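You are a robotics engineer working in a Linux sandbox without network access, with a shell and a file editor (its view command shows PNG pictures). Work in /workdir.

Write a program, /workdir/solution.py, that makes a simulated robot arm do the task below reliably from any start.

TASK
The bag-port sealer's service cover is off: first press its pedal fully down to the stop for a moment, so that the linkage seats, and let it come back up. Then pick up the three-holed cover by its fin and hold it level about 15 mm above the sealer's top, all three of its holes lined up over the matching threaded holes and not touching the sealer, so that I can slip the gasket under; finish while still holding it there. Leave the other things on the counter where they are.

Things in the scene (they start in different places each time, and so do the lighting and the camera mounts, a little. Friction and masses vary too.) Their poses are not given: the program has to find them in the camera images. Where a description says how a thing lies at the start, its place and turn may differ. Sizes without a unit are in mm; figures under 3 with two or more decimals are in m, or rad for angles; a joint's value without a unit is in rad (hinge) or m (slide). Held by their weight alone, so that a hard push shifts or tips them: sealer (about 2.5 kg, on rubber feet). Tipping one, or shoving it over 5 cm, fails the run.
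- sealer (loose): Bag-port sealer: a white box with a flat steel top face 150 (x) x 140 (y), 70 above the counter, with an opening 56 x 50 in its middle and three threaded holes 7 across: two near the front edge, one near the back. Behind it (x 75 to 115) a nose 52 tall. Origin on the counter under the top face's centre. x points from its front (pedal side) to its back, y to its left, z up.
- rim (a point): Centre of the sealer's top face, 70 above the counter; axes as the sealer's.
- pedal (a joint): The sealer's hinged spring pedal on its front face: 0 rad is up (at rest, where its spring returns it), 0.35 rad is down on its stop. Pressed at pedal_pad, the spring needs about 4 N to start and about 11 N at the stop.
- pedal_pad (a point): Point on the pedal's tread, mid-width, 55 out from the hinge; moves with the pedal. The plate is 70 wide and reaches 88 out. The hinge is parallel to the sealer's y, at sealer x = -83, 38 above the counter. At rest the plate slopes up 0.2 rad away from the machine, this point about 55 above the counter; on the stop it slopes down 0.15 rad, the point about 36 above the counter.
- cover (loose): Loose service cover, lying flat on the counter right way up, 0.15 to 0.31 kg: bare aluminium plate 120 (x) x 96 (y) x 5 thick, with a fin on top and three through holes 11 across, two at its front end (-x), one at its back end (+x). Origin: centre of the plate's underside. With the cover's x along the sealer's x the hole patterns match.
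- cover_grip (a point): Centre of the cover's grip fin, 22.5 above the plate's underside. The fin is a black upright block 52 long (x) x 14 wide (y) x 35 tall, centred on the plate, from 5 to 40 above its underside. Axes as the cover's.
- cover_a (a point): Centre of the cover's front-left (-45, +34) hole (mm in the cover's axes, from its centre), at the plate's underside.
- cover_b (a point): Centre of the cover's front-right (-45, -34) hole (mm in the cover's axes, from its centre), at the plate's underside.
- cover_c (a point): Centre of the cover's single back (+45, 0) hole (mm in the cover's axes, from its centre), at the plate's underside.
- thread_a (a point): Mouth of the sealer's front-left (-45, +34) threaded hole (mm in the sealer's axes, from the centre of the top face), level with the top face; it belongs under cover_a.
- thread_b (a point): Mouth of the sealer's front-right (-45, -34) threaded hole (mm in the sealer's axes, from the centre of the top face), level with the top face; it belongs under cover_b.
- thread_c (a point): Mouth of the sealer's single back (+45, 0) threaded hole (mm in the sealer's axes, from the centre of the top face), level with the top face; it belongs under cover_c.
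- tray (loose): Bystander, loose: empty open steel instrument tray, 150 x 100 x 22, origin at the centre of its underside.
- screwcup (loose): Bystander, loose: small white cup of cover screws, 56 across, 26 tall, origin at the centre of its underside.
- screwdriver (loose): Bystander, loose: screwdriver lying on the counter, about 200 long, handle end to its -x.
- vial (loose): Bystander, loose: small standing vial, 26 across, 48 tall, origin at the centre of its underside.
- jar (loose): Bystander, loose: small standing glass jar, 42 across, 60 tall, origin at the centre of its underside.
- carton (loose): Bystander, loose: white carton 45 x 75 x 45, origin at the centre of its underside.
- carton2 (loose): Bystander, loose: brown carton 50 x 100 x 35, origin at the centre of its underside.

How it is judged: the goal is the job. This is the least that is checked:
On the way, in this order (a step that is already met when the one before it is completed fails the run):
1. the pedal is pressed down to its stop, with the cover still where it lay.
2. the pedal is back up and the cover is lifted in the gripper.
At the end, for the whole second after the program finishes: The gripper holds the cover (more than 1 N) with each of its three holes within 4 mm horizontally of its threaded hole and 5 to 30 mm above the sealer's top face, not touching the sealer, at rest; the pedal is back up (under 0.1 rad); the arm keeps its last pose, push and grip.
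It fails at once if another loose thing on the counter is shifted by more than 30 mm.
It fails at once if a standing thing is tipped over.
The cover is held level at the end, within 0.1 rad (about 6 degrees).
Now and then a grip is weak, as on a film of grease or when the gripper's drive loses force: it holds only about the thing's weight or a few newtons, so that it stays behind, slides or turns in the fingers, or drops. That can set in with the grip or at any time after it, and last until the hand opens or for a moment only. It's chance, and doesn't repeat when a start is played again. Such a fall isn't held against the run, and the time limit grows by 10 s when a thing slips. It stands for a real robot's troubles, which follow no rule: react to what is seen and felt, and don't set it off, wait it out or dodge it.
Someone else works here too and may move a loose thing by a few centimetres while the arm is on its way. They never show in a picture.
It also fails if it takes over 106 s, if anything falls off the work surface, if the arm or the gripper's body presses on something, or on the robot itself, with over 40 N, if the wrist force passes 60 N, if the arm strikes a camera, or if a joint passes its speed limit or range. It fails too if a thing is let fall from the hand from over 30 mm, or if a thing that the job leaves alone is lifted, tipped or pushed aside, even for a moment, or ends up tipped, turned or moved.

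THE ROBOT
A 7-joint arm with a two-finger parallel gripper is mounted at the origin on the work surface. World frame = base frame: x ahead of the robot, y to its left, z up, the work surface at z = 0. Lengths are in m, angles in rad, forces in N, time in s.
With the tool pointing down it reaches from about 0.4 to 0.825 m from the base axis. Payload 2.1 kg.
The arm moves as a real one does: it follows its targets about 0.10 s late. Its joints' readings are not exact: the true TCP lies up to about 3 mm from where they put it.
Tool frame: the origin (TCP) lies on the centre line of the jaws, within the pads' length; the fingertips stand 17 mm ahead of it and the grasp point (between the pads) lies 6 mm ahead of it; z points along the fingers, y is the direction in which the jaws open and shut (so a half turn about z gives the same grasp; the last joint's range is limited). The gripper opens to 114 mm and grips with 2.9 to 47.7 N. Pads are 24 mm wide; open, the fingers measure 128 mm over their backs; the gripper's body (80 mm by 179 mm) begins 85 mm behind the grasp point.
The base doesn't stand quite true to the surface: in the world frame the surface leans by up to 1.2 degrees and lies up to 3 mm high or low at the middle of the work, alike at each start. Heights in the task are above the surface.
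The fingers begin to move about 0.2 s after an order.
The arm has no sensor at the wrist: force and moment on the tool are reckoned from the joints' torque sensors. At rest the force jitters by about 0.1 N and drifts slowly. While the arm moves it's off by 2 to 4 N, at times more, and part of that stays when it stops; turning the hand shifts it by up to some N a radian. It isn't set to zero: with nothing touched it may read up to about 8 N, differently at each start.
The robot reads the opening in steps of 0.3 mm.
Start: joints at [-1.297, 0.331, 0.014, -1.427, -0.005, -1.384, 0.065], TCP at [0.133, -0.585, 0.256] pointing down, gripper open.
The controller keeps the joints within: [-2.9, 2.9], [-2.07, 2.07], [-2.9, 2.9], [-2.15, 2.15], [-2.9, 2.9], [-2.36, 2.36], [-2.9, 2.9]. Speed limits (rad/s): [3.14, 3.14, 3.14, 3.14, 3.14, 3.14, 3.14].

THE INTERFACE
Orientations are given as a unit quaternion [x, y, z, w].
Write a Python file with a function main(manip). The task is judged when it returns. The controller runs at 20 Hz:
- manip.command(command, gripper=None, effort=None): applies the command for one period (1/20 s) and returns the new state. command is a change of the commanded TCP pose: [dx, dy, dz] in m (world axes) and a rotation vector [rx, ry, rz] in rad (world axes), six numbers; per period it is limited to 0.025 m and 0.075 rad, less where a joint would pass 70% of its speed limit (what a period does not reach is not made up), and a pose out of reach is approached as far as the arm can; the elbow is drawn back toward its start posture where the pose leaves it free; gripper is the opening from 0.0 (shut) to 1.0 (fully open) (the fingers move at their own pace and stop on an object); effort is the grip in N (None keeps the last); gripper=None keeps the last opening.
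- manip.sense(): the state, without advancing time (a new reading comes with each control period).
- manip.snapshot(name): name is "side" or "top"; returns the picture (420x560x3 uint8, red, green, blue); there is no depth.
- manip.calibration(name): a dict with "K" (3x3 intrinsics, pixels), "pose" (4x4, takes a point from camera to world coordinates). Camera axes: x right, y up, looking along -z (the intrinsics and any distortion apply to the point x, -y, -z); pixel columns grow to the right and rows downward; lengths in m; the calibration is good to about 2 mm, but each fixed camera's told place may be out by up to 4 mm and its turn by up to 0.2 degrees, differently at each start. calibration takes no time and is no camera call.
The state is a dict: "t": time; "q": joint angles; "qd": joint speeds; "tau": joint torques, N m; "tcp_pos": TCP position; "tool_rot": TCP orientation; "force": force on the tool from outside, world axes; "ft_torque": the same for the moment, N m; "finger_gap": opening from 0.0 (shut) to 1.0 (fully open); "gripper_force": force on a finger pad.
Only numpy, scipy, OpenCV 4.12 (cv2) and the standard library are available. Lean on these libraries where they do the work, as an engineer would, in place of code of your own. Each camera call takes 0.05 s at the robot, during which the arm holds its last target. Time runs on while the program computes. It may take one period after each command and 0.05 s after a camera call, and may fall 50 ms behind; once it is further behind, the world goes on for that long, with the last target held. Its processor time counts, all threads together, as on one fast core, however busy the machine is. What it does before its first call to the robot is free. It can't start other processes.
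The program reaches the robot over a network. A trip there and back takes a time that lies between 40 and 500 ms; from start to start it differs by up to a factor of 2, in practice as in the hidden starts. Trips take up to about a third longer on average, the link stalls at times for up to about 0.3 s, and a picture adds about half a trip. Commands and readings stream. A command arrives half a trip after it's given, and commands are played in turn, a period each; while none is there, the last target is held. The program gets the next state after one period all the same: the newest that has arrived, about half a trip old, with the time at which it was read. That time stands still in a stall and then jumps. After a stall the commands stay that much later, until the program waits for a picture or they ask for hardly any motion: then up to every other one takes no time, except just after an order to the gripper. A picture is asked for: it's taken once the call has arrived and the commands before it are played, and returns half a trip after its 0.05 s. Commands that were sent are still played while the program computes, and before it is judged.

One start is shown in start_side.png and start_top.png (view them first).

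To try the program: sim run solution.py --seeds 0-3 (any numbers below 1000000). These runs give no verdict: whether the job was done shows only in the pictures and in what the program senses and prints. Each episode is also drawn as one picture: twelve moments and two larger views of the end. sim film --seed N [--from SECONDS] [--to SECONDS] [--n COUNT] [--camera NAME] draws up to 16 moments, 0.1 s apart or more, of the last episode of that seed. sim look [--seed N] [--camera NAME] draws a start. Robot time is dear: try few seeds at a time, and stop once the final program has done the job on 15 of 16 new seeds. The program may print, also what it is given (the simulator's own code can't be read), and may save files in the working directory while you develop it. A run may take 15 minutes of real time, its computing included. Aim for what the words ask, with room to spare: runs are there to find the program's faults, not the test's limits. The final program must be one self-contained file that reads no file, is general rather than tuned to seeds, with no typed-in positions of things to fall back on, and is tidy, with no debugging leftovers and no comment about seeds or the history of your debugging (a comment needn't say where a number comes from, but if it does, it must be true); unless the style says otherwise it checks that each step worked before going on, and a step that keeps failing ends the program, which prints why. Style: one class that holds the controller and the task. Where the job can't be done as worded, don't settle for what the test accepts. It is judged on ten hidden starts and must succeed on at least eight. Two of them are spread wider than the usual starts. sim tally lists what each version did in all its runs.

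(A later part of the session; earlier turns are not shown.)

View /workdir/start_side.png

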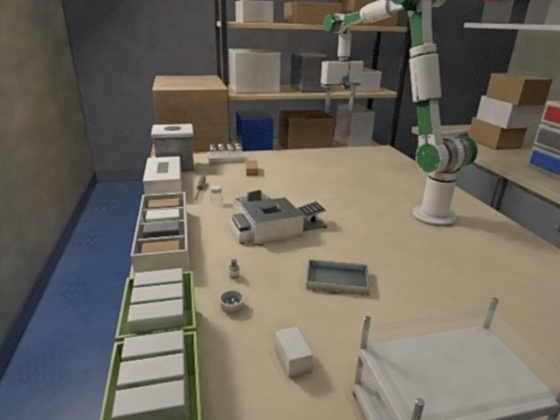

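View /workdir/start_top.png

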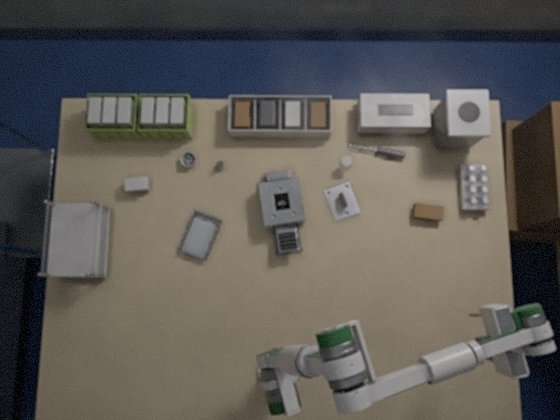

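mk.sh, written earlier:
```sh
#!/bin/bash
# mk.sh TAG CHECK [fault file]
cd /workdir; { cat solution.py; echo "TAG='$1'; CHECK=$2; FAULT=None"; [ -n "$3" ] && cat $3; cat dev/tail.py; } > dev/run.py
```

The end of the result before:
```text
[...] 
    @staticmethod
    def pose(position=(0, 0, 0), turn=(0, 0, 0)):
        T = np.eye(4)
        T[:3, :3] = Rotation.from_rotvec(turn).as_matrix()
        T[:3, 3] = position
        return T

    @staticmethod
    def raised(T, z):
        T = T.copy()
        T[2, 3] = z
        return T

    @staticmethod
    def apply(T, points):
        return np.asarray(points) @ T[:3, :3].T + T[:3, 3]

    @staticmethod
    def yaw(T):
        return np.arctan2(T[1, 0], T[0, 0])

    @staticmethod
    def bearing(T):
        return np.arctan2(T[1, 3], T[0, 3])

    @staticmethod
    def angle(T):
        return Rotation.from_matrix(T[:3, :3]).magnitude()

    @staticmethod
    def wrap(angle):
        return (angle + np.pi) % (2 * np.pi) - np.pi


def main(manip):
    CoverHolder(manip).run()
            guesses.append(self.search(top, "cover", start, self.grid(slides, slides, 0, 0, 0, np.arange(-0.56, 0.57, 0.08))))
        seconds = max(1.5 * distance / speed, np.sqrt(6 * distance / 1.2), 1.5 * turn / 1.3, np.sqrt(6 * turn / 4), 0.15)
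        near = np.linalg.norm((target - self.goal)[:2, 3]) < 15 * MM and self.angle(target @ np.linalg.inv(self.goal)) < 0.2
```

```bash
cd /workdir && cat -n solution.py
```

```bash
cd /workdir && sim tally; ls; cat dev/mk.sh dev/tail.py dev/ed.py
```

```text
     1	"""Press the sealer's pedal, then hold its service cover lined up 15 mm above it.
     2	
     3	Neither the cameras nor the arm are true enough for a 4 mm fit, so each direction is
     4	measured against the sealer itself:
     5	  * its place and turn come from the top camera;
     6	  * its sideways position, which the side camera looks along, is felt by closing the
     7	    jaws lightly on the pedal (the same jaws later centre the cover's fin);
     8	  * the cover's position along the fin and its height are read from the side camera,
     9	    which sees the held cover and the sealer together.
    10	
    11	Poses are 4x4 matrices. The sealer's is the centre of its top face, the cover's the centre
    12	of its underside, and the hand's the point between the fingertips with z up the fingers.
    13	"""
    14	import itertools
    15	
    16	import cv2
    17	import numpy as np
    18	from scipy.optimize import least_squares
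    19	from scipy.spatial.transform import Rotation
    20	
    21	MM = 1e-3
    22	UP = np.array([0.0, 0.0, 1.0])
    23	
    24	# Robot
    25	PERIOD = 0.05
    26	JAW_TURN = -0.013  # true yaw of the jaws minus their reading, measured on top pictures of the set-down cover
    27	TCP_TO_HAND = np.eye(4)
    28	TCP_TO_HAND[:3, :3] = Rotation.from_euler("XZ", [np.pi, JAW_TURN]).as_matrix()
    29	TCP_TO_HAND[2, 3] = 17 * MM
    30	FULL_OPENING = 114 * MM
    31	HAND_BODY = np.array([[-44, -93, 92], [44, 93, 400]]) * MM
    32	NEAREST_REACH, FARTHEST_REACH = 0.43, 0.83
    33	TRAVEL_HEIGHT = 0.15
    34	LIGHT_GRIP, FIRM_GRIP = 2.9, 45.0
    35	
    36	# Things, as [low corner, high corner] in their own axes
    37	SEALER_HEIGHT = 70 * MM
    38	SEALER_BODY = np.array([[-75, -70, -70], [75, 70, 0]]) * MM
    39	OPENING = np.array([[-28, -25, 0], [28, 25, 0]]) * MM
    40	PLATE = np.array([[-60, -48, 0], [60, 48, 5]]) * MM
    41	FIN = np.array([[-26, -7, 5], [26, 7, 40]]) * MM
    42	FIN_SEEN = np.array([[-24.5, -5.5, 5.5], [24.5, 5.5, 39]]) * MM  # its dark shape looks smaller than it is
    43	HOLES = np.array([[-45, 34, 0], [-45, -34, 0], [45, 0, 0]]) * MM
    44	FIN_WIDTH = 14 * MM
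    45	STEEL_THICKNESS = 6 * MM  # of the sealer's top, as seen in the side pictures
    46	MARGIN = np.array([[-5], [5]]) * MM
    47	
    48	# The pedal where the fingers work on it (63 mm out from the hinge), in the sealer's axes
    49	PEDAL_X, PEDAL_UP_Z, PEDAL_DOWN_Z = -146 * MM, -11 * MM, -34 * MM
    50	PEDAL_WIDTH = 70 * MM
    51	
    52	# Task
    53	TIP_ABOVE_PLATE = 4 * MM
    54	CARRY_GAP, FINAL_GAP = 40 * MM, 15 * MM
    55	
    56	# Overhead map of the counter for the coarse search
    57	CELL = 4 * MM
    58	MAP_X = np.arange(0.2, 0.9, CELL)
    59	MAP_Y = np.arange(-0.66, 0.66, CELL)
    60	
    61	
    62	class CoverHolder:
    63	    """Controller and task. A step that fails raises RuntimeError and is tried again."""
    64	
    65	    def __init__(self, manip):
    66	        self.manip = manip
    67	        self.cameras = {name: manip.calibration(name) for name in ("top", "side")}
    68	        self.state = manip.sense()
    69	        self.goal = self.hand()
    70	        self.poses = {}  # thing -> pose in the arm's frame
    71	        self.to_find = {"sealer", "cover"}
    72	        self.seen = {}  # thing -> pose at which the side camera showed it when it was located
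    73	        self.top_shift = np.zeros(3)  # from the top camera's frame to the arm's
    74	        self.sealer_level = SEALER_HEIGHT
    75	        self.berth = 0.6  # bearing kept between the arm and the things while looking
    76	        self.picked = False
    77	        self.in_hand = None  # the cover's pose in the hand while it is held
    78	        self.end_evidence = 0.0  # for the cover's front being where it is believed to be
    79	
    80	    # ------------------------------------------------------------------ task
    81	
    82	    def run(self):
    83	        try:
    84	            self.repeat(self.press_pedal, 4)
    85	            self.repeat(self.gauge_pedal, 3)
    86	            self.repeat(self.present_cover, 7)
    87	            print("Done: the cover is held lined up over the sealer.")
    88	        except RuntimeError as why:
    89	            print(f"Giving up: {why}")
    90	
    91	    def repeat(self, step, tries):
    92	        for _ in range(tries):
    93	            try:
    94	                return step()
    95	            except RuntimeError as why:
    96	                print(f"{self.state['t']:.1f} s, {step.__name__}: {why}")
    97	                last = why
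    98	        raise RuntimeError(f"{step.__name__} failed {tries} times, last because {last}")
    99	
   100	    def press_pedal(self):
   101	        """Push the pedal until it stands still under far more than its spring's force."""
   102	        self.survey()
   103	        self.travel(self.at_pedal(PEDAL_UP_Z + 25 * MM), opening=0.0, effort=FIRM_GRIP)
   104	        self.settle()
   105	        self.check_unmoved("sealer", self.look())
   106	        self.to_find.add("sealer")
   107	        if not self.descend(self.at_pedal(PEDAL_UP_Z - 15 * MM), lead=10 * MM):
   108	            raise RuntimeError("the fingers missed the pedal")
   109	        rest = self.hand()[2, 3]
   110	        self.descend(self.raised(self.goal, rest - 16 * MM), lead=8 * MM, force=12.0)
   111	        resisted = self.descend(self.raised(self.goal, rest - 36 * MM), lead=3 * MM, force=17.0)
   112	        stop = self.hand()[2, 3]
   113	        self.ease_off()
   114	        self.hold(0.3)
   115	        seated = resisted and stop - self.hand()[2, 3] < 1 * MM and rest - stop > 16 * MM
   116	
   117	        self.move(self.raised(self.goal, rest - 4 * MM), speed=0.08)
   118	        self.wait_until_still(self.push, 1.0, lambda: self.hand()[2, 3] > rest - 6 * MM)
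   119	        followed = self.push() > 1.0
   120	        self.move(self.raised(self.goal, rest + 15 * MM))
   121	        if not seated:
   122	            raise RuntimeError("the pedal did not reach its stop")
   123	        if not followed:
   124	            raise RuntimeError("the pedal did not come back up")
   125	        self.to_find.remove("sealer")
   126	        self.sealer_level = self.poses["sealer"][2, 3] = stop - PEDAL_DOWN_Z
   127	
   128	    def gauge_pedal(self):
   129	        """Close the jaws lightly on the pedal's sides to learn the top camera's sideways error."""
   130	        self.survey()
   131	        self.travel(self.at_pedal(PEDAL_UP_Z + 15 * MM))
   132	        self.grip(FULL_OPENING, LIGHT_GRIP)
   133	        self.to_find |= {"sealer", "cover"}
   134	        if self.descend(self.at_pedal(PEDAL_UP_Z - 16 * MM), lead=14 * MM):
   135	            raise RuntimeError("a finger landed on the pedal")
   136	        self.grip(PEDAL_WIDTH - 15 * MM, LIGHT_GRIP)
   137	        before = self.poses["sealer"]
   138	        across = before[:3, 1]
   139	        for _ in range(3):
   140	            # The first finger to touch pulls the hand toward the pedal's middle: go with it.
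   141	            pull = (self.hand() - self.goal)[:3, 3] @ across
   142	            slack = max(self.gap() - PEDAL_WIDTH - 0.5 * MM, 0) / 2
   143	            self.move(self.pose(across * (pull + np.sign(pull) * slack)) @ self.goal)
   144	            self.hold(0.8)
   145	            centred = abs(self.gap() - PEDAL_WIDTH) < 0.8 * MM
   146	            if centred:
   147	                break
   148	        felt = self.hand()[:3, 3]
   149	        self.step(opening=FULL_OPENING)
   150	        self.hold(0.5)
   151	        if not centred:
   152	            raise RuntimeError("the jaws did not close on the pedal's sides")
   153	
   154	        self.survey()
   155	        sealer = self.poses["sealer"]
   156	        offset = (felt - sealer[:3, 3]) @ sealer[:3, 1]
   157	        if self.hole_distance(before, sealer) > 8 * MM or abs(offset) > 18 * MM:
   158	            raise RuntimeError("the sealer has been moved")
   159	        correction = offset * sealer[:3, 1]
   160	        self.top_shift += correction
   161	        for T in self.poses.values():
   162	            T[:3, 3] += correction
   163	
   164	    def present_cover(self):
   165	        self.survey()
   166	        if self.in_hand is None:
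   167	            self.pick_cover()
   168	        self.line_up()
   169	
   170	    def pick_cover(self):
   171	        cover = self.poses["cover"]
   172	        astride = self.hole_distance(self.goal, cover) < 35 * MM
   173	        self.travel(self.raised(cover, cover[2, 3] + (20 if astride else 65) * MM), opening=60 * MM, effort=FIRM_GRIP)
   174	        self.settle()
   175	        if "cover" in self.seen:
   176	            self.check_unmoved("cover", self.look())
   177	            del self.seen["cover"]
   178	
   179	        # Feel for the plate on both sides of the fin, then grip just above it.
   180	        self.to_find.add("cover")
   181	        if self.descend(self.raised(cover, cover[2, 3] + 20 * MM), lead=18 * MM):
   182	            raise RuntimeError("a finger landed on the fin")
   183	        if not self.descend(self.raised(cover, cover[2, 3] - 15 * MM), lead=5 * MM):
   184	            raise RuntimeError("the cover's plate is not under the fingers")
   185	        plate_top = self.hand()[2, 3]
   186	        self.move(self.raised(self.goal, plate_top + TIP_ABOVE_PLATE))
   187	        self.wait_for(lambda: self.hand()[2, 3] > plate_top + 1 * MM)
   188	        for _ in range(3):
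   189	            self.grip(0.0, FIRM_GRIP)
   190	            self.hold(0.2)
   191	            if self.holding() and self.firm():
   192	                self.to_find.remove("cover")
   193	                self.picked = True
   194	                self.in_hand = self.pose(UP * (plate_top - PLATE[1, 2] - self.hand()[2, 3]))
   195	                return
   196	            missed = not self.holding()
   197	            self.grip(50 * MM, FIRM_GRIP)
   198	            if missed:
   199	                break
   200	        raise RuntimeError("the jaws did not get a firm grip on the fin")
   201	
   202	    def line_up(self):
   203	        """Measure the cover high over the sealer, lower it, and confirm that nothing has changed.
   204	
   205	        Lower down its far edges merge with the sealer's, so a disagreement there counts as a
   206	        slip only if it does not repeat. Its pitch, though, shows best there, over its own shadow.
   207	        """
   208	        low = None
   209	        for _ in range(2):
   210	            carry = self.hand_for_gap(CARRY_GAP)
   211	            self.travel(carry, height=carry[2, 3])
   212	            self.settle()
   213	            side, self.in_hand = self.measure_in_hand(max_pitch=0.15)
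   214	            self.confirm_front(side)
   215	            self.move(self.hand_for_gap(FINAL_GAP), speed=0.08)
   216	            self.settle()
   217	            earlier_low = low
   218	            _, low = self.measure_in_hand(max_pitch=0.06)
   219	            if self.hole_distance(low, self.in_hand) < 2.5 * MM:
   220	                return
   221	            if earlier_low is not None and self.hole_distance(low, earlier_low) < 1.5 * MM:
   222	                return
   223	        self.set_down()
   224	        raise RuntimeError("the cover is sliding in the fingers")
   225	
   226	    def confirm_front(self, side):
   227	        self.end_evidence += self.front_evidence(side, self.to_side_frame() @ self.hand() @ self.in_hand)
   228	        if self.end_evidence < 0:
   229	            self.set_down()
   230	            self.poses["cover"] = self.poses["cover"] @ self.pose(turn=UP * np.pi)
   231	            self.end_evidence *= -1
   232	            raise RuntimeError("the cover is the wrong way round")
   233	
   234	    def set_down(self):
   235	        """Lower the cover onto the sealer's top and let go, so that it can be gripped afresh."""
   236	        self.move(self.raised(self.hand_for_gap(0), self.goal[2, 3]))
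   237	        self.descend(self.hand_for_gap(5 * MM), lead=12 * MM, force=12.0)
   238	        self.descend(self.hand_for_gap(-25 * MM), lead=6 * MM, force=6.0)
   239	        self.ease_off()
   240	        cover = self.hand() @ self.in_hand
   241	        self.poses["cover"] = self.pose([*cover[:2, 3], self.sealer_level], UP * self.yaw(cover))
   242	        self.in_hand = None
   243	        # Fingertips that rest on the plate would drag it along if they opened wide.
   244	        self.grip(FIN_WIDTH + 6 * MM, FIRM_GRIP)
   245	        self.move(self.raised(self.goal, self.goal[2, 3] + 12 * MM))
   246	        self.hold(0.3)
   247	
   248	    def at_pedal(self, z):
   249	        """Hand pose on the pedal's centre line; it leans outward if that is too near the base."""
   250	        upright = self.poses["sealer"] @ self.pose((PEDAL_X, 0, z))
   251	        lean = np.clip((NEAREST_REACH - np.hypot(*upright[:2, 3])) / 0.3, 0, 0.3)
   252	        return upright @ self.pose(turn=(0, lean, 0))
   253	
   254	    def hand_for_gap(self, gap):
   255	        return self.poses["sealer"] @ self.pose(UP * gap) @ np.linalg.inv(self.in_hand)
   256	
   257	    # ------------------------------------------------------- finding the things
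   258	
   259	    def survey(self):
   260	        """Locate whatever is not known, with the arm out of the cameras' way."""
   261	        if not self.to_find:
   262	            return
   263	        if self.poses:
   264	            self.step_aside()
   265	        frames = [self.manip.snapshot("top") for _ in range(2)]
   266	        side = self.look()
   267	        if "sealer" in self.to_find:
   268	            self.locate_sealer(self.view("top", frames), side)
   269	        if "cover" in self.to_find:
   270	            self.locate_cover(frames, side)
   271	
   272	    def step_aside(self):
   273	        """Swing to the nearest bearing from which the arm hides neither thing."""
   274	        def crowding(bearing):
   275	            return max(0, *(self.berth - abs(bearing - self.bearing(T)) for T in self.poses.values()))
   276	
   277	        bearing = min(np.arange(-1.5, 1.51, 0.05), key=lambda b: (crowding(b), abs(b - self.bearing(self.goal))))
   278	        spot = self.pose(turn=UP * bearing) @ self.pose((0.47, 0, TRAVEL_HEIGHT))
   279	        self.travel(spot @ self.pose(turn=UP * np.clip(self.twist(), -2.6, 2.6)))
   280	
   281	    def locate_sealer(self, top, side):
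   282	        guess = self.sealer_guess(top)
   283	        sealer, (_, outer) = self.fit(top, "sealer", guess, (0.01, 0.01, 0, 0, 0, 0.1))
   284	        seen, (_, side_outer) = self.find_in_side(side, "sealer", sealer)
   285	        if min(outer, side_outer) < 0.45:
   286	            self.berth += 0.3
   287	            raise RuntimeError("the sealer is not to be seen")
   288	        self.seen["sealer"] = seen
   289	        self.poses["sealer"] = self.pose(self.top_shift) @ sealer
   290	        self.to_find.remove("sealer")
< truncated lines 291-543 >
...   found = (np.abs(slopes @ x - wanted) < 0.9 + doubt / 2) & (weights > 0.3)
   544	        return placed(x), [found[kind].sum() / max(kind.sum(), 4) for kind in (dark, ~dark)]
   545	
   546	    def nearest_edges(self, view, pixels, normals, dark, reach):
   547	        offsets = np.arange(-reach, reach + 0.01, 0.125)
   548	        contrast = self.contrast(view, pixels + offsets[:, None, None] * normals, normals, dark)
   549	        crests = np.zeros_like(contrast)
   550	        crests[1:-1] = contrast[1:-1] * (contrast[1:-1] >= np.maximum(contrast[:-2], contrast[2:]))
   551	        best = (crests * np.exp(-0.5 * (offsets[:, None] / reach) ** 2)).argmax(0)
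   552	        strength = crests[best, np.arange(len(best))]
   553	        return pixels + offsets[best, None] * normals, strength / (strength + 8)
   554	
   555	    def contrast(self, view, pixels, normals, dark):
   556	        """Slope across the edges; at a dark part's edge only brightening outward counts."""
   557	        along = normals[:, ::-1] * (0.7, -0.7)
   558	        slopes = (self.sample(view["slopes"], pixels + along) + self.sample(view["slopes"], pixels - along)) / 2
   559	        across = slopes[..., :2] * normals[:, :1] + slopes[..., 2:] * normals[:, 1:]
   560	        return np.where(dark, np.maximum(across[..., 0], 0), np.linalg.norm(across, axis=-1))
   561	
   562	    def outline(self, thing, T, name, screens):
   563	        """Points on a thing's visible edges, with their outward normals in the picture,
   564	        whether they bound a dark part, their doubt in pixels, and which edge they are on."""
   565	        eye = self.cameras[name]["pose"][:3, 3]
   566	        own_eye = self.apply(np.linalg.inv(T), eye)
   567	        if thing == "sealer":
   568	            parts = [(self.rim(SEALER_BODY, STEEL_THICKNESS, own_eye, 1), False),
   569	                     (self.rim(OPENING, STEEL_THICKNESS, own_eye, -1), True)]
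   570	            if name == "side":
   571	                near = np.sign(own_eye[1]) * SEALER_BODY[1, 1]
   572	                corners = [(np.array([[x, near, -10 * MM], [x, near, -58 * MM]]), 0) for x in SEALER_BODY[:, 0]]
   573	                parts.append((corners, False))
   574	        else:
   575	            parts = [(self.rim(PLATE, PLATE[1, 2], own_eye, 1), False),
   576	                     ([(line, 0) for line in self.silhouette(FIN_SEEN, own_eye)], True)]
   577	        rows = []
   578	        for edges, dark in parts:
   579	            centre = np.mean([line for line, _ in edges], axis=(0, 1))
   580	            for (a, b), half_wall in edges:
   581	                start, end, middle, above = self.project(name, self.apply(T, [a, b, centre, a + UP * half_wall]))
   582	                length = np.linalg.norm(end - start)
   583	                count, line = int((length - 1) / 2.5), len(rows)
   584	                for k in range(count):
   585	                    normal = (end - start)[::-1] * (1, -1) / length
   586	                    normal *= np.sign(normal @ (start - middle))
   587	                    share = 0.5 + (k - (count - 1) / 2) * 2.5 / length
   588	                    rows.append([*(a + share * (b - a)), *normal, dark, abs((above - start) @ normal), line])
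   589	        rows = np.array(rows)
   590	        points = self.apply(T, rows[:, :3])
   591	        hidden = np.zeros(len(rows), bool)
   592	        if thing == "cover":
   593	            hidden = (rows[:, 5] == 0) & self.blocked(points, eye, T, FIN + MARGIN)
   594	        for frame, box in screens:
   595	            hidden |= self.blocked(points, eye, frame, box)
   596	        if not hidden.all():
   597	            rows = rows[~hidden]
   598	        return rows[:, :3], rows[:, 3:5], rows[:, 5] > 0, rows[:, 6], rows[:, 7]
   599	
   600	    @staticmethod
   601	    def rim(box, thickness, eye, outward):
   602	        """The upper edges of a plate (outward 1) or of a hole in it (-1), as (line, half wall).
   603	
   604	        Where the thin wall faces the camera, the edge may show anywhere from its top to its
   605	        bottom, depending on the light; the line is then put half way down.
   606	        """
   607	        (x0, y0, _), (x1, y1, z) = box
   608	        corners = np.array([[x0, y0, z], [x1, y0, z], [x1, y1, z], [x0, y1, z]])
   609	        edges = []
   610	        for a, b in zip(corners, np.roll(corners, -1, axis=0)):
   611	            half_wall = thickness / 2 if outward * np.cross(b - a, UP) @ (eye - a) > 0 else 0
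   612	            edges.append((np.array([a, b]) - UP * half_wall, half_wall))
   613	        return edges
   614	
   615	    @staticmethod
   616	    def silhouette(box, eye):
   617	        facing = np.array([eye < box[0], eye > box[1]])
   618	        lines = []
   619	        for along, i, j in itertools.product(range(3), range(2), range(2)):
   620	            a, b = (along + 1) % 3, (along + 2) % 3
   621	            if facing[i, a] != facing[j, b]:
   622	                line = box.copy()
   623	                line[:, a], line[:, b] = box[i, a], box[j, b]
   624	                lines.append(line)
   625	        return lines
   626	
   627	    def blocked(self, points, eye, frame, box):
   628	        """Which of the points' lines of sight pass through a box."""
   629	        inverse = np.linalg.inv(frame)
   630	        start = self.apply(inverse, points)
   631	        shares = (box[:, None] - start) / (self.apply(inverse, eye) - start)
   632	        enter, leave = shares.min(0).max(1), shares.max(0).min(1)
   633	        return (enter < leave) & (leave > 0)
   634	
   635	    def project(self, name, points):
   636	        K, T = self.cameras[name]["K"], self.cameras[name]["pose"]
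   637	        rays = (points - T[:3, 3]) @ T[:3, :3] * (1, -1, -1)
   638	        return rays[..., :2] / rays[..., 2:] * (K[0, 0], K[1, 1]) + K[:2, 2]
   639	
   640	    @staticmethod
   641	    def sample(image, pixels):
   642	        grid = pixels.reshape(-1, pixels.shape[-2], 2).astype(np.float32)
   643	        values = cv2.remap(image, grid, None, cv2.INTER_CUBIC, borderMode=cv2.BORDER_REPLICATE)
   644	        return values.reshape(pixels.shape[:-1] + image.shape[2:])
   645	
   646	    # --------------------------------------------------------------- controller
   647	
   648	    def hand(self):
   649	        tcp = self.pose(self.state["tcp_pos"], Rotation.from_quat(self.state["tool_rot"]).as_rotvec())
   650	        return tcp @ TCP_TO_HAND
   651	
   652	    def gap(self):
   653	        return self.state["finger_gap"] * FULL_OPENING
   654	
   655	    def push(self):
   656	        """Force on the fingertips of the empty hand; unlike the wrist's, it has no offset."""
   657	        return 2 * self.state["gripper_force"]
   658	
   659	    def holding(self):
   660	        return abs(self.gap() - FIN_WIDTH) < 2.5 * MM
   661	
   662	    def firm(self):
   663	        return self.state["gripper_force"] > FIRM_GRIP / 2
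   664	
   665	    def check_grip(self):
   666	        if self.in_hand is None:
   667	            return
   668	        if self.gap() > FIN_WIDTH - 4 * MM:
   669	            self.poses["cover"] = self.hand() @ self.in_hand
   670	        else:
   671	            self.in_hand = None
   672	            self.to_find.add("cover")
   673	            raise RuntimeError("the cover slipped out of the fingers")
   674	
   675	    def step(self, goal=None, opening=None, effort=None):
   676	        """One control period toward a hand pose."""
   677	        goal = self.goal if goal is None else goal
   678	        old, new = (T @ np.linalg.inv(TCP_TO_HAND) for T in (self.goal, goal))
   679	        change = np.r_[new[:3, 3] - old[:3, 3], Rotation.from_matrix(new[:3, :3] @ old[:3, :3].T).as_rotvec()]
   680	        gripper = None if opening is None else opening / FULL_OPENING
   681	        self.state = self.manip.command(change, gripper=gripper, effort=effort)
   682	        self.goal = goal
   683	        self.check_grip()
   684	
   685	    def hold(self, seconds):
   686	        for _ in range(round(seconds / PERIOD)):
   687	            self.step()
   688	
   689	    def wait_for(self, condition):
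   690	        for _ in range(round(2 / PERIOD)):
   691	            if condition():
   692	                return
   693	            self.step()
   694	
   695	    def wait_until_still(self, reading, tolerance, begun):
   696	        """Hold until begun() is true (or surely overdue) and reading() has stopped changing."""
   697	        history = []
   698	        for count in range(round(4 / PERIOD)):
   699	            self.step()
   700	            history.append((self.state["t"], reading()))
   701	            older = [value for t, value in history if t <= self.state["t"] - 0.15]
   702	            if older and (begun() or count * PERIOD > 1.5) and np.abs(older[-1] - history[-1][1]).max() < tolerance:
   703	                return
   704	
   705	    def grip(self, opening, effort):
   706	        before = abs(self.gap() - opening)
   707	        self.step(opening=opening, effort=effort)
   708	        self.wait_until_still(self.gap, 0.4 * MM, lambda: abs(self.gap() - opening) < max(before - 5 * MM, 1 * MM))
   709	
   710	    def settle(self):
   711	        """Wait for the arm, and make up for whatever part of the commands was cut short."""
   712	        target = self.goal
   713	        for _ in range(3):
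   714	            self.wait_until_still(lambda: self.apply(self.hand(), HOLES), 0.3 * MM,
   715	                                  lambda: self.hole_distance(self.hand(), self.goal) < 0.7 * MM)
   716	            if self.hole_distance(self.hand(), target) < 0.7 * MM:
   717	                return
   718	            self.goal = self.hand()
   719	            self.move(target)
   720	        if self.hole_distance(self.hand(), target) > 3 * MM:
   721	            raise RuntimeError("the arm cannot reach its target")
   722	
   723	    def ease_off(self):
   724	        """Take off the load that the arm is pushing with."""
   725	        self.move(self.raised(self.goal, self.hand()[2, 3]))
   726	
   727	    def move(self, target, speed=0.48, opening=None, effort=None):
   728	        """A smooth move round the base, turning the hand the way its last joint allows."""
   729	        start, end = self.polar(self.goal), self.polar(target)
   730	        start[3] = self.twist()
   731	        nearest = start[3] + self.wrap(end[3] - start[3])
   732	        if abs(nearest) < np.pi + 0.2:
   733	            end[3] = nearest
   734	        change = end - start
   735	        distance = np.linalg.norm([change[0] * max(start[1], end[1]), change[1], change[2]])
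   736	        turn = max(abs(change[0] + change[3]), abs(change[3]), np.linalg.norm(change[4:]))
   737	        seconds = max(1.5 * distance / speed, np.sqrt(6 * distance / 1.2), 1.5 * turn / 1.3, np.sqrt(6 * turn / 4), 0.15)
   738	        for share in np.linspace(0, 1, int(seconds / PERIOD) + 2)[1:]:
   739	            bearing, radius, z, twist, *tilt = start + change * share ** 2 * (3 - 2 * share)
   740	            place = (radius * np.cos(bearing), radius * np.sin(bearing), z)
   741	            self.step(self.pose(place, UP * (bearing + twist)) @ self.pose(turn=tilt), opening, effort)
   742	
   743	    def travel(self, target, height=TRAVEL_HEIGHT, opening=None, effort=None):
   744	        """Up, across above everything on the counter, and down to the target."""
   745	        near = np.linalg.norm((target - self.goal)[:2, 3]) < 15 * MM and self.angle(target @ np.linalg.inv(self.goal)) < 0.2
   746	        if not near:
   747	            if self.goal[2, 3] < height - 10 * MM:
   748	                self.move(self.raised(self.goal, height))
   749	            self.move(self.raised(target, max(height, target[2, 3])), opening=opening, effort=effort)
   750	        self.move(target, opening=opening, effort=effort)
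   751	
   752	    def descend(self, floor, lead, force=1.0):
   753	        """Go straight down to floor's height; True if a push of this force stops it first.
   754	
   755	        The target never runs more than lead ahead of the last reading, which bounds the
   756	        force however late the readings are.
   757	        """
   758	        unloaded = self.state["force"][2]
   759	        for _ in range(round(12 / PERIOD)):
   760	            wrist = self.state["force"][2] - unloaded
   761	            if wrist > force + 9 or (self.push() if self.in_hand is None else wrist) > force:
   762	                return True
   763	            z = self.hand()[2, 3]
   764	            if z < floor[2, 3] + 1.5 * MM:
   765	                return False
   766	            wanted = max(z - lead, floor[2, 3], self.goal[2, 3] - lead / 8)
   767	            self.step(self.raised(self.goal, min(wanted, self.goal[2, 3])))
   768	        raise RuntimeError("the arm is held up on its way down")
   769	
   770	    def twist(self):
   771	        """The hand's yaw relative to its bearing, unwrapped to agree with the last joint."""
   772	        joint = -self.state["q"][6]
   773	        return joint + self.wrap(self.polar(self.goal)[3] - joint)
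   774	
   775	    # ----------------------------------------------------------------- geometry
   776	
   777	    def polar(self, T):
   778	        """Bearing from the base, radius, height, yaw relative to the bearing, and tilt."""
   779	        bearing, yaw = self.bearing(T), self.yaw(T)
   780	        tilt = Rotation.from_matrix(self.pose(turn=-UP * yaw)[:3, :3] @ T[:3, :3]).as_rotvec()
   781	        return np.r_[bearing, np.hypot(*T[:2, 3]), T[2, 3], self.wrap(yaw - bearing), tilt]
   782	
   783	    def hole_distance(self, A, B):
   784	        """How far apart two poses put the hole pattern, at worst."""
   785	        return np.linalg.norm(self.apply(A, HOLES) - self.apply(B, HOLES), axis=1).max()
   786	
   787	    @staticmethod
   788	    def pose(position=(0, 0, 0), turn=(0, 0, 0)):
   789	        T = np.eye(4)
   790	        T[:3, :3] = Rotation.from_rotvec(turn).as_matrix()
   791	        T[:3, 3] = position
   792	        return T
   793	
   794	    @staticmethod
   795	    def raised(T, z):
   796	        T = T.copy()
   797	        T[2, 3] = z
   798	        return T
   799	
   800	    @staticmethod
   801	    def apply(T, points):
   802	        return np.asarray(points) @ T[:3, :3].T + T[:3, 3]
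   803	
   804	    @staticmethod
   805	    def yaw(T):
   806	        return np.arctan2(T[1, 0], T[0, 0])
   807	
   808	    @staticmethod
   809	    def bearing(T):
   810	        return np.arctan2(T[1, 3], T[0, 3])
   811	
   812	    @staticmethod
   813	    def angle(T):
   814	        return Rotation.from_matrix(T[:3, :3]).magnitude()
   815	
   816	    @staticmethod
   817	    def wrap(angle):
   818	        return (angle + np.pi) % (2 * np.pi) - np.pi
   819	
   820	
   821	def main(manip):
   822	    CoverHolder(manip).run()
```

```text
versions 1-1: 2 runs
version 2, dev/probe1.py: 1 runs, on seeds 0; peak wrist force 27 N, highest fall 0 mm, largest shift of a thing to be left alone 0 mm
version 3, dev/probe2.py: 1 runs, on seeds 3; peak wrist force 9 N, highest fall 0 mm, largest shift of a thing to be left alone 0 mm
version 4, dev/run.py: 2 runs, on seeds 0-1; peak wrist force 31 N, highest fall 0 mm, largest shift of a thing to be left alone 0 mm
version 5, dev/probe0.py: 18 runs, on seeds 2-19; peak wrist force 0 N, highest fall 0 mm, largest shift of a thing to be left alone 0 mm
version 6, dev/run.py: 4 runs, on seeds 1-4; peak wrist force 34 N, highest fall 0 mm, largest shift of a thing to be left alone 0 mm
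version 7, dev/run.py: 4 runs, on seeds 2-5; peak wrist force 24 N, highest fall 0 mm, largest shift of a thing to be left alone 0 mm
version 8, dev/run2.py: 1 runs, on seeds 7; peak wrist force 23 N, highest fall 0 mm, largest shift of a thing to be left alone 0 mm
version 9, dev/run3.py: 1 runs, on seeds 8; peak wrist force 25 N, highest fall 0 mm, largest shift of a thing to be left alone 0 mm
version 10, dev/run1.py: 1 runs, on seeds 6; peak wrist force 26 N, highest fall 96 mm, largest shift of a thing to be left alone 0 mm
version 11, dev/run3.py: 1 runs, on seeds 32; peak wrist force 24 N, highest fall 6 mm, largest shift of a thing to be left alone 0 mm
version 12, dev/run2.py: 1 runs, on seeds 27; peak wrist force 27 N, highest fall 0 mm, largest shift of a thing to be left alone 0 mm
version 13, dev/run1.py: 1 runs, on seeds 30; peak wrist force 25 N, highest fall 24 mm, largest shift of a thing to be left alone 0 mm
The program as it stands hasn't run.
data
dev
looks
pics
solution.py
start_side.png
start_top.png
#!/bin/bash
# mk.sh TAG CHECK [fault file]
cd /workdir; { cat solution.py; echo "TAG='$1'; CHECK=$2; FAULT=None"; [ -n "$3" ] && cat $3; cat dev/tail.py; } > dev/run.py

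# ---- development harness: logging, optional fault injection and an independent check of the result
import pickle, time
np.set_printoptions(precision=2, suppress=True, linewidth=200)
class Rec:
    def __init__(s, m): s.m=m; s.log=[]; s.pics=[]; s.c=None; s.hook=None
    def calibration(s,n): return s.m.calibration(n)
    def sense(s): return s.m.sense()
    def command(s,c,gripper=None,effort=None):
        if s.hook: gripper,effort=s.hook(gripper,effort)
        st=s.m.command(c,gripper=gripper,effort=effort); s.log.append((s.c.goal.copy(),st)); return st
    def snapshot(s,n):
        im=s.m.snapshot(n); c=s.c
        s.pics.append(dict(name=n,im=im,state=s.m.sense(),poses={k:v.copy() for k,v in c.poses.items()},in_hand=c.in_hand,seen=dict(c.seen))); return im
class Dev(CoverHolder):
    def six(s,T): return np.r_[T[:3,3]*1e3,Rotation.from_matrix(T[:3,:3]).as_rotvec()*1e3].round(1)
    def p(s,*a): print(f"  [{s.state['t']:.1f}]",*a)
    fits=[]
    def gauge_pedal(s):
        super().gauge_pedal(); s.p('gauged',s.top_shift*1e3,'sealer',s.six(s.poses['sealer']),'side-top',s.six(np.linalg.inv(s.poses['sealer'])@s.seen['sealer']))
    def press_pedal(s):
        super().press_pedal(); s.p('pressed; level',round(s.sealer_level*1e3,1))
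    def pick_cover(s):
        s.p('pick',s.six(s.poses['cover']),'twist',round(s.polar(s.poses['cover'])[3],2)); super().pick_cover(); s.p('picked',s.six(s.in_hand),'z',round(s.hand()[2,3]*1e3,1))
    def measure_in_hand(s,max_pitch):
        r=super().measure_in_hand(max_pitch); s.p('in hand',s.six(r[1])[[0,2]],'pitch',s.six(np.linalg.inv(s.hand())@s.tilted)[4],'q',np.array(s.q)); return r
    def fit(s,view,thing,*a,**k):
        r=super().fit(view,thing,*a,**k)
        if thing=='cover' and a[1][4]: s.q=r[1]; s.tilted=r[0]
        return r
    def front_evidence(s,v,c):
        r=super().front_evidence(v,c); (v['name']=='side') and s.p('front side',round(float(r),2),'top',round(float(s.end_evidence),2)); return r
def main(manip):
    m=Rec(manip); c=Dev(m); m.c=c
    if FAULT: m.hook=FAULT(c)
    try:
        c.run(); print('  finished at',round(c.state['t'],1)); n=len(m.pics); end=c.hand()
        if CHECK and c.in_hand is not None:
            m.hook=None
            c.descend(c.hand_for_gap(-25*MM),lead=4*MM,force=5.); print('  CHECK gap to contact',round((end-c.hand())[2,3]*1e3,1))
            c.ease_off(); c.hold(.5); print('  CHECK hand drift',c.six(np.linalg.inv(end)@c.hand())); c.in_hand=None; c.grip(50*MM,10.)
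            c.to_find={'sealer'}; c.move(c.raised(c.goal,.16)); c.step_aside()
            for i in range(3): m.snapshot('top')
            m.snapshot('side')
    finally:
        pickle.dump((c.cameras,m.log,m.pics),open(f"/workdir/data/r_{c.cameras['top']['pose'][0,3]*1e5:.0f}_{TAG}.pkl",'wb'))
        print('  file',f"r_{c.cameras['top']['pose'][0,3]*1e5:.0f}_{TAG}")
s=open('/workdir/solution.py').read()
def sub(start,end,new):
    global s
    i=s.index(start);j=s.index(end,i);s=s[:i]+new+s[j:]
def rep(a,b):
    global s
    assert s.count(a)==1,(a,s.count(a));s=s.replace(a,b)
def save(): open('/workdir/solution.py','w').write(s)
```

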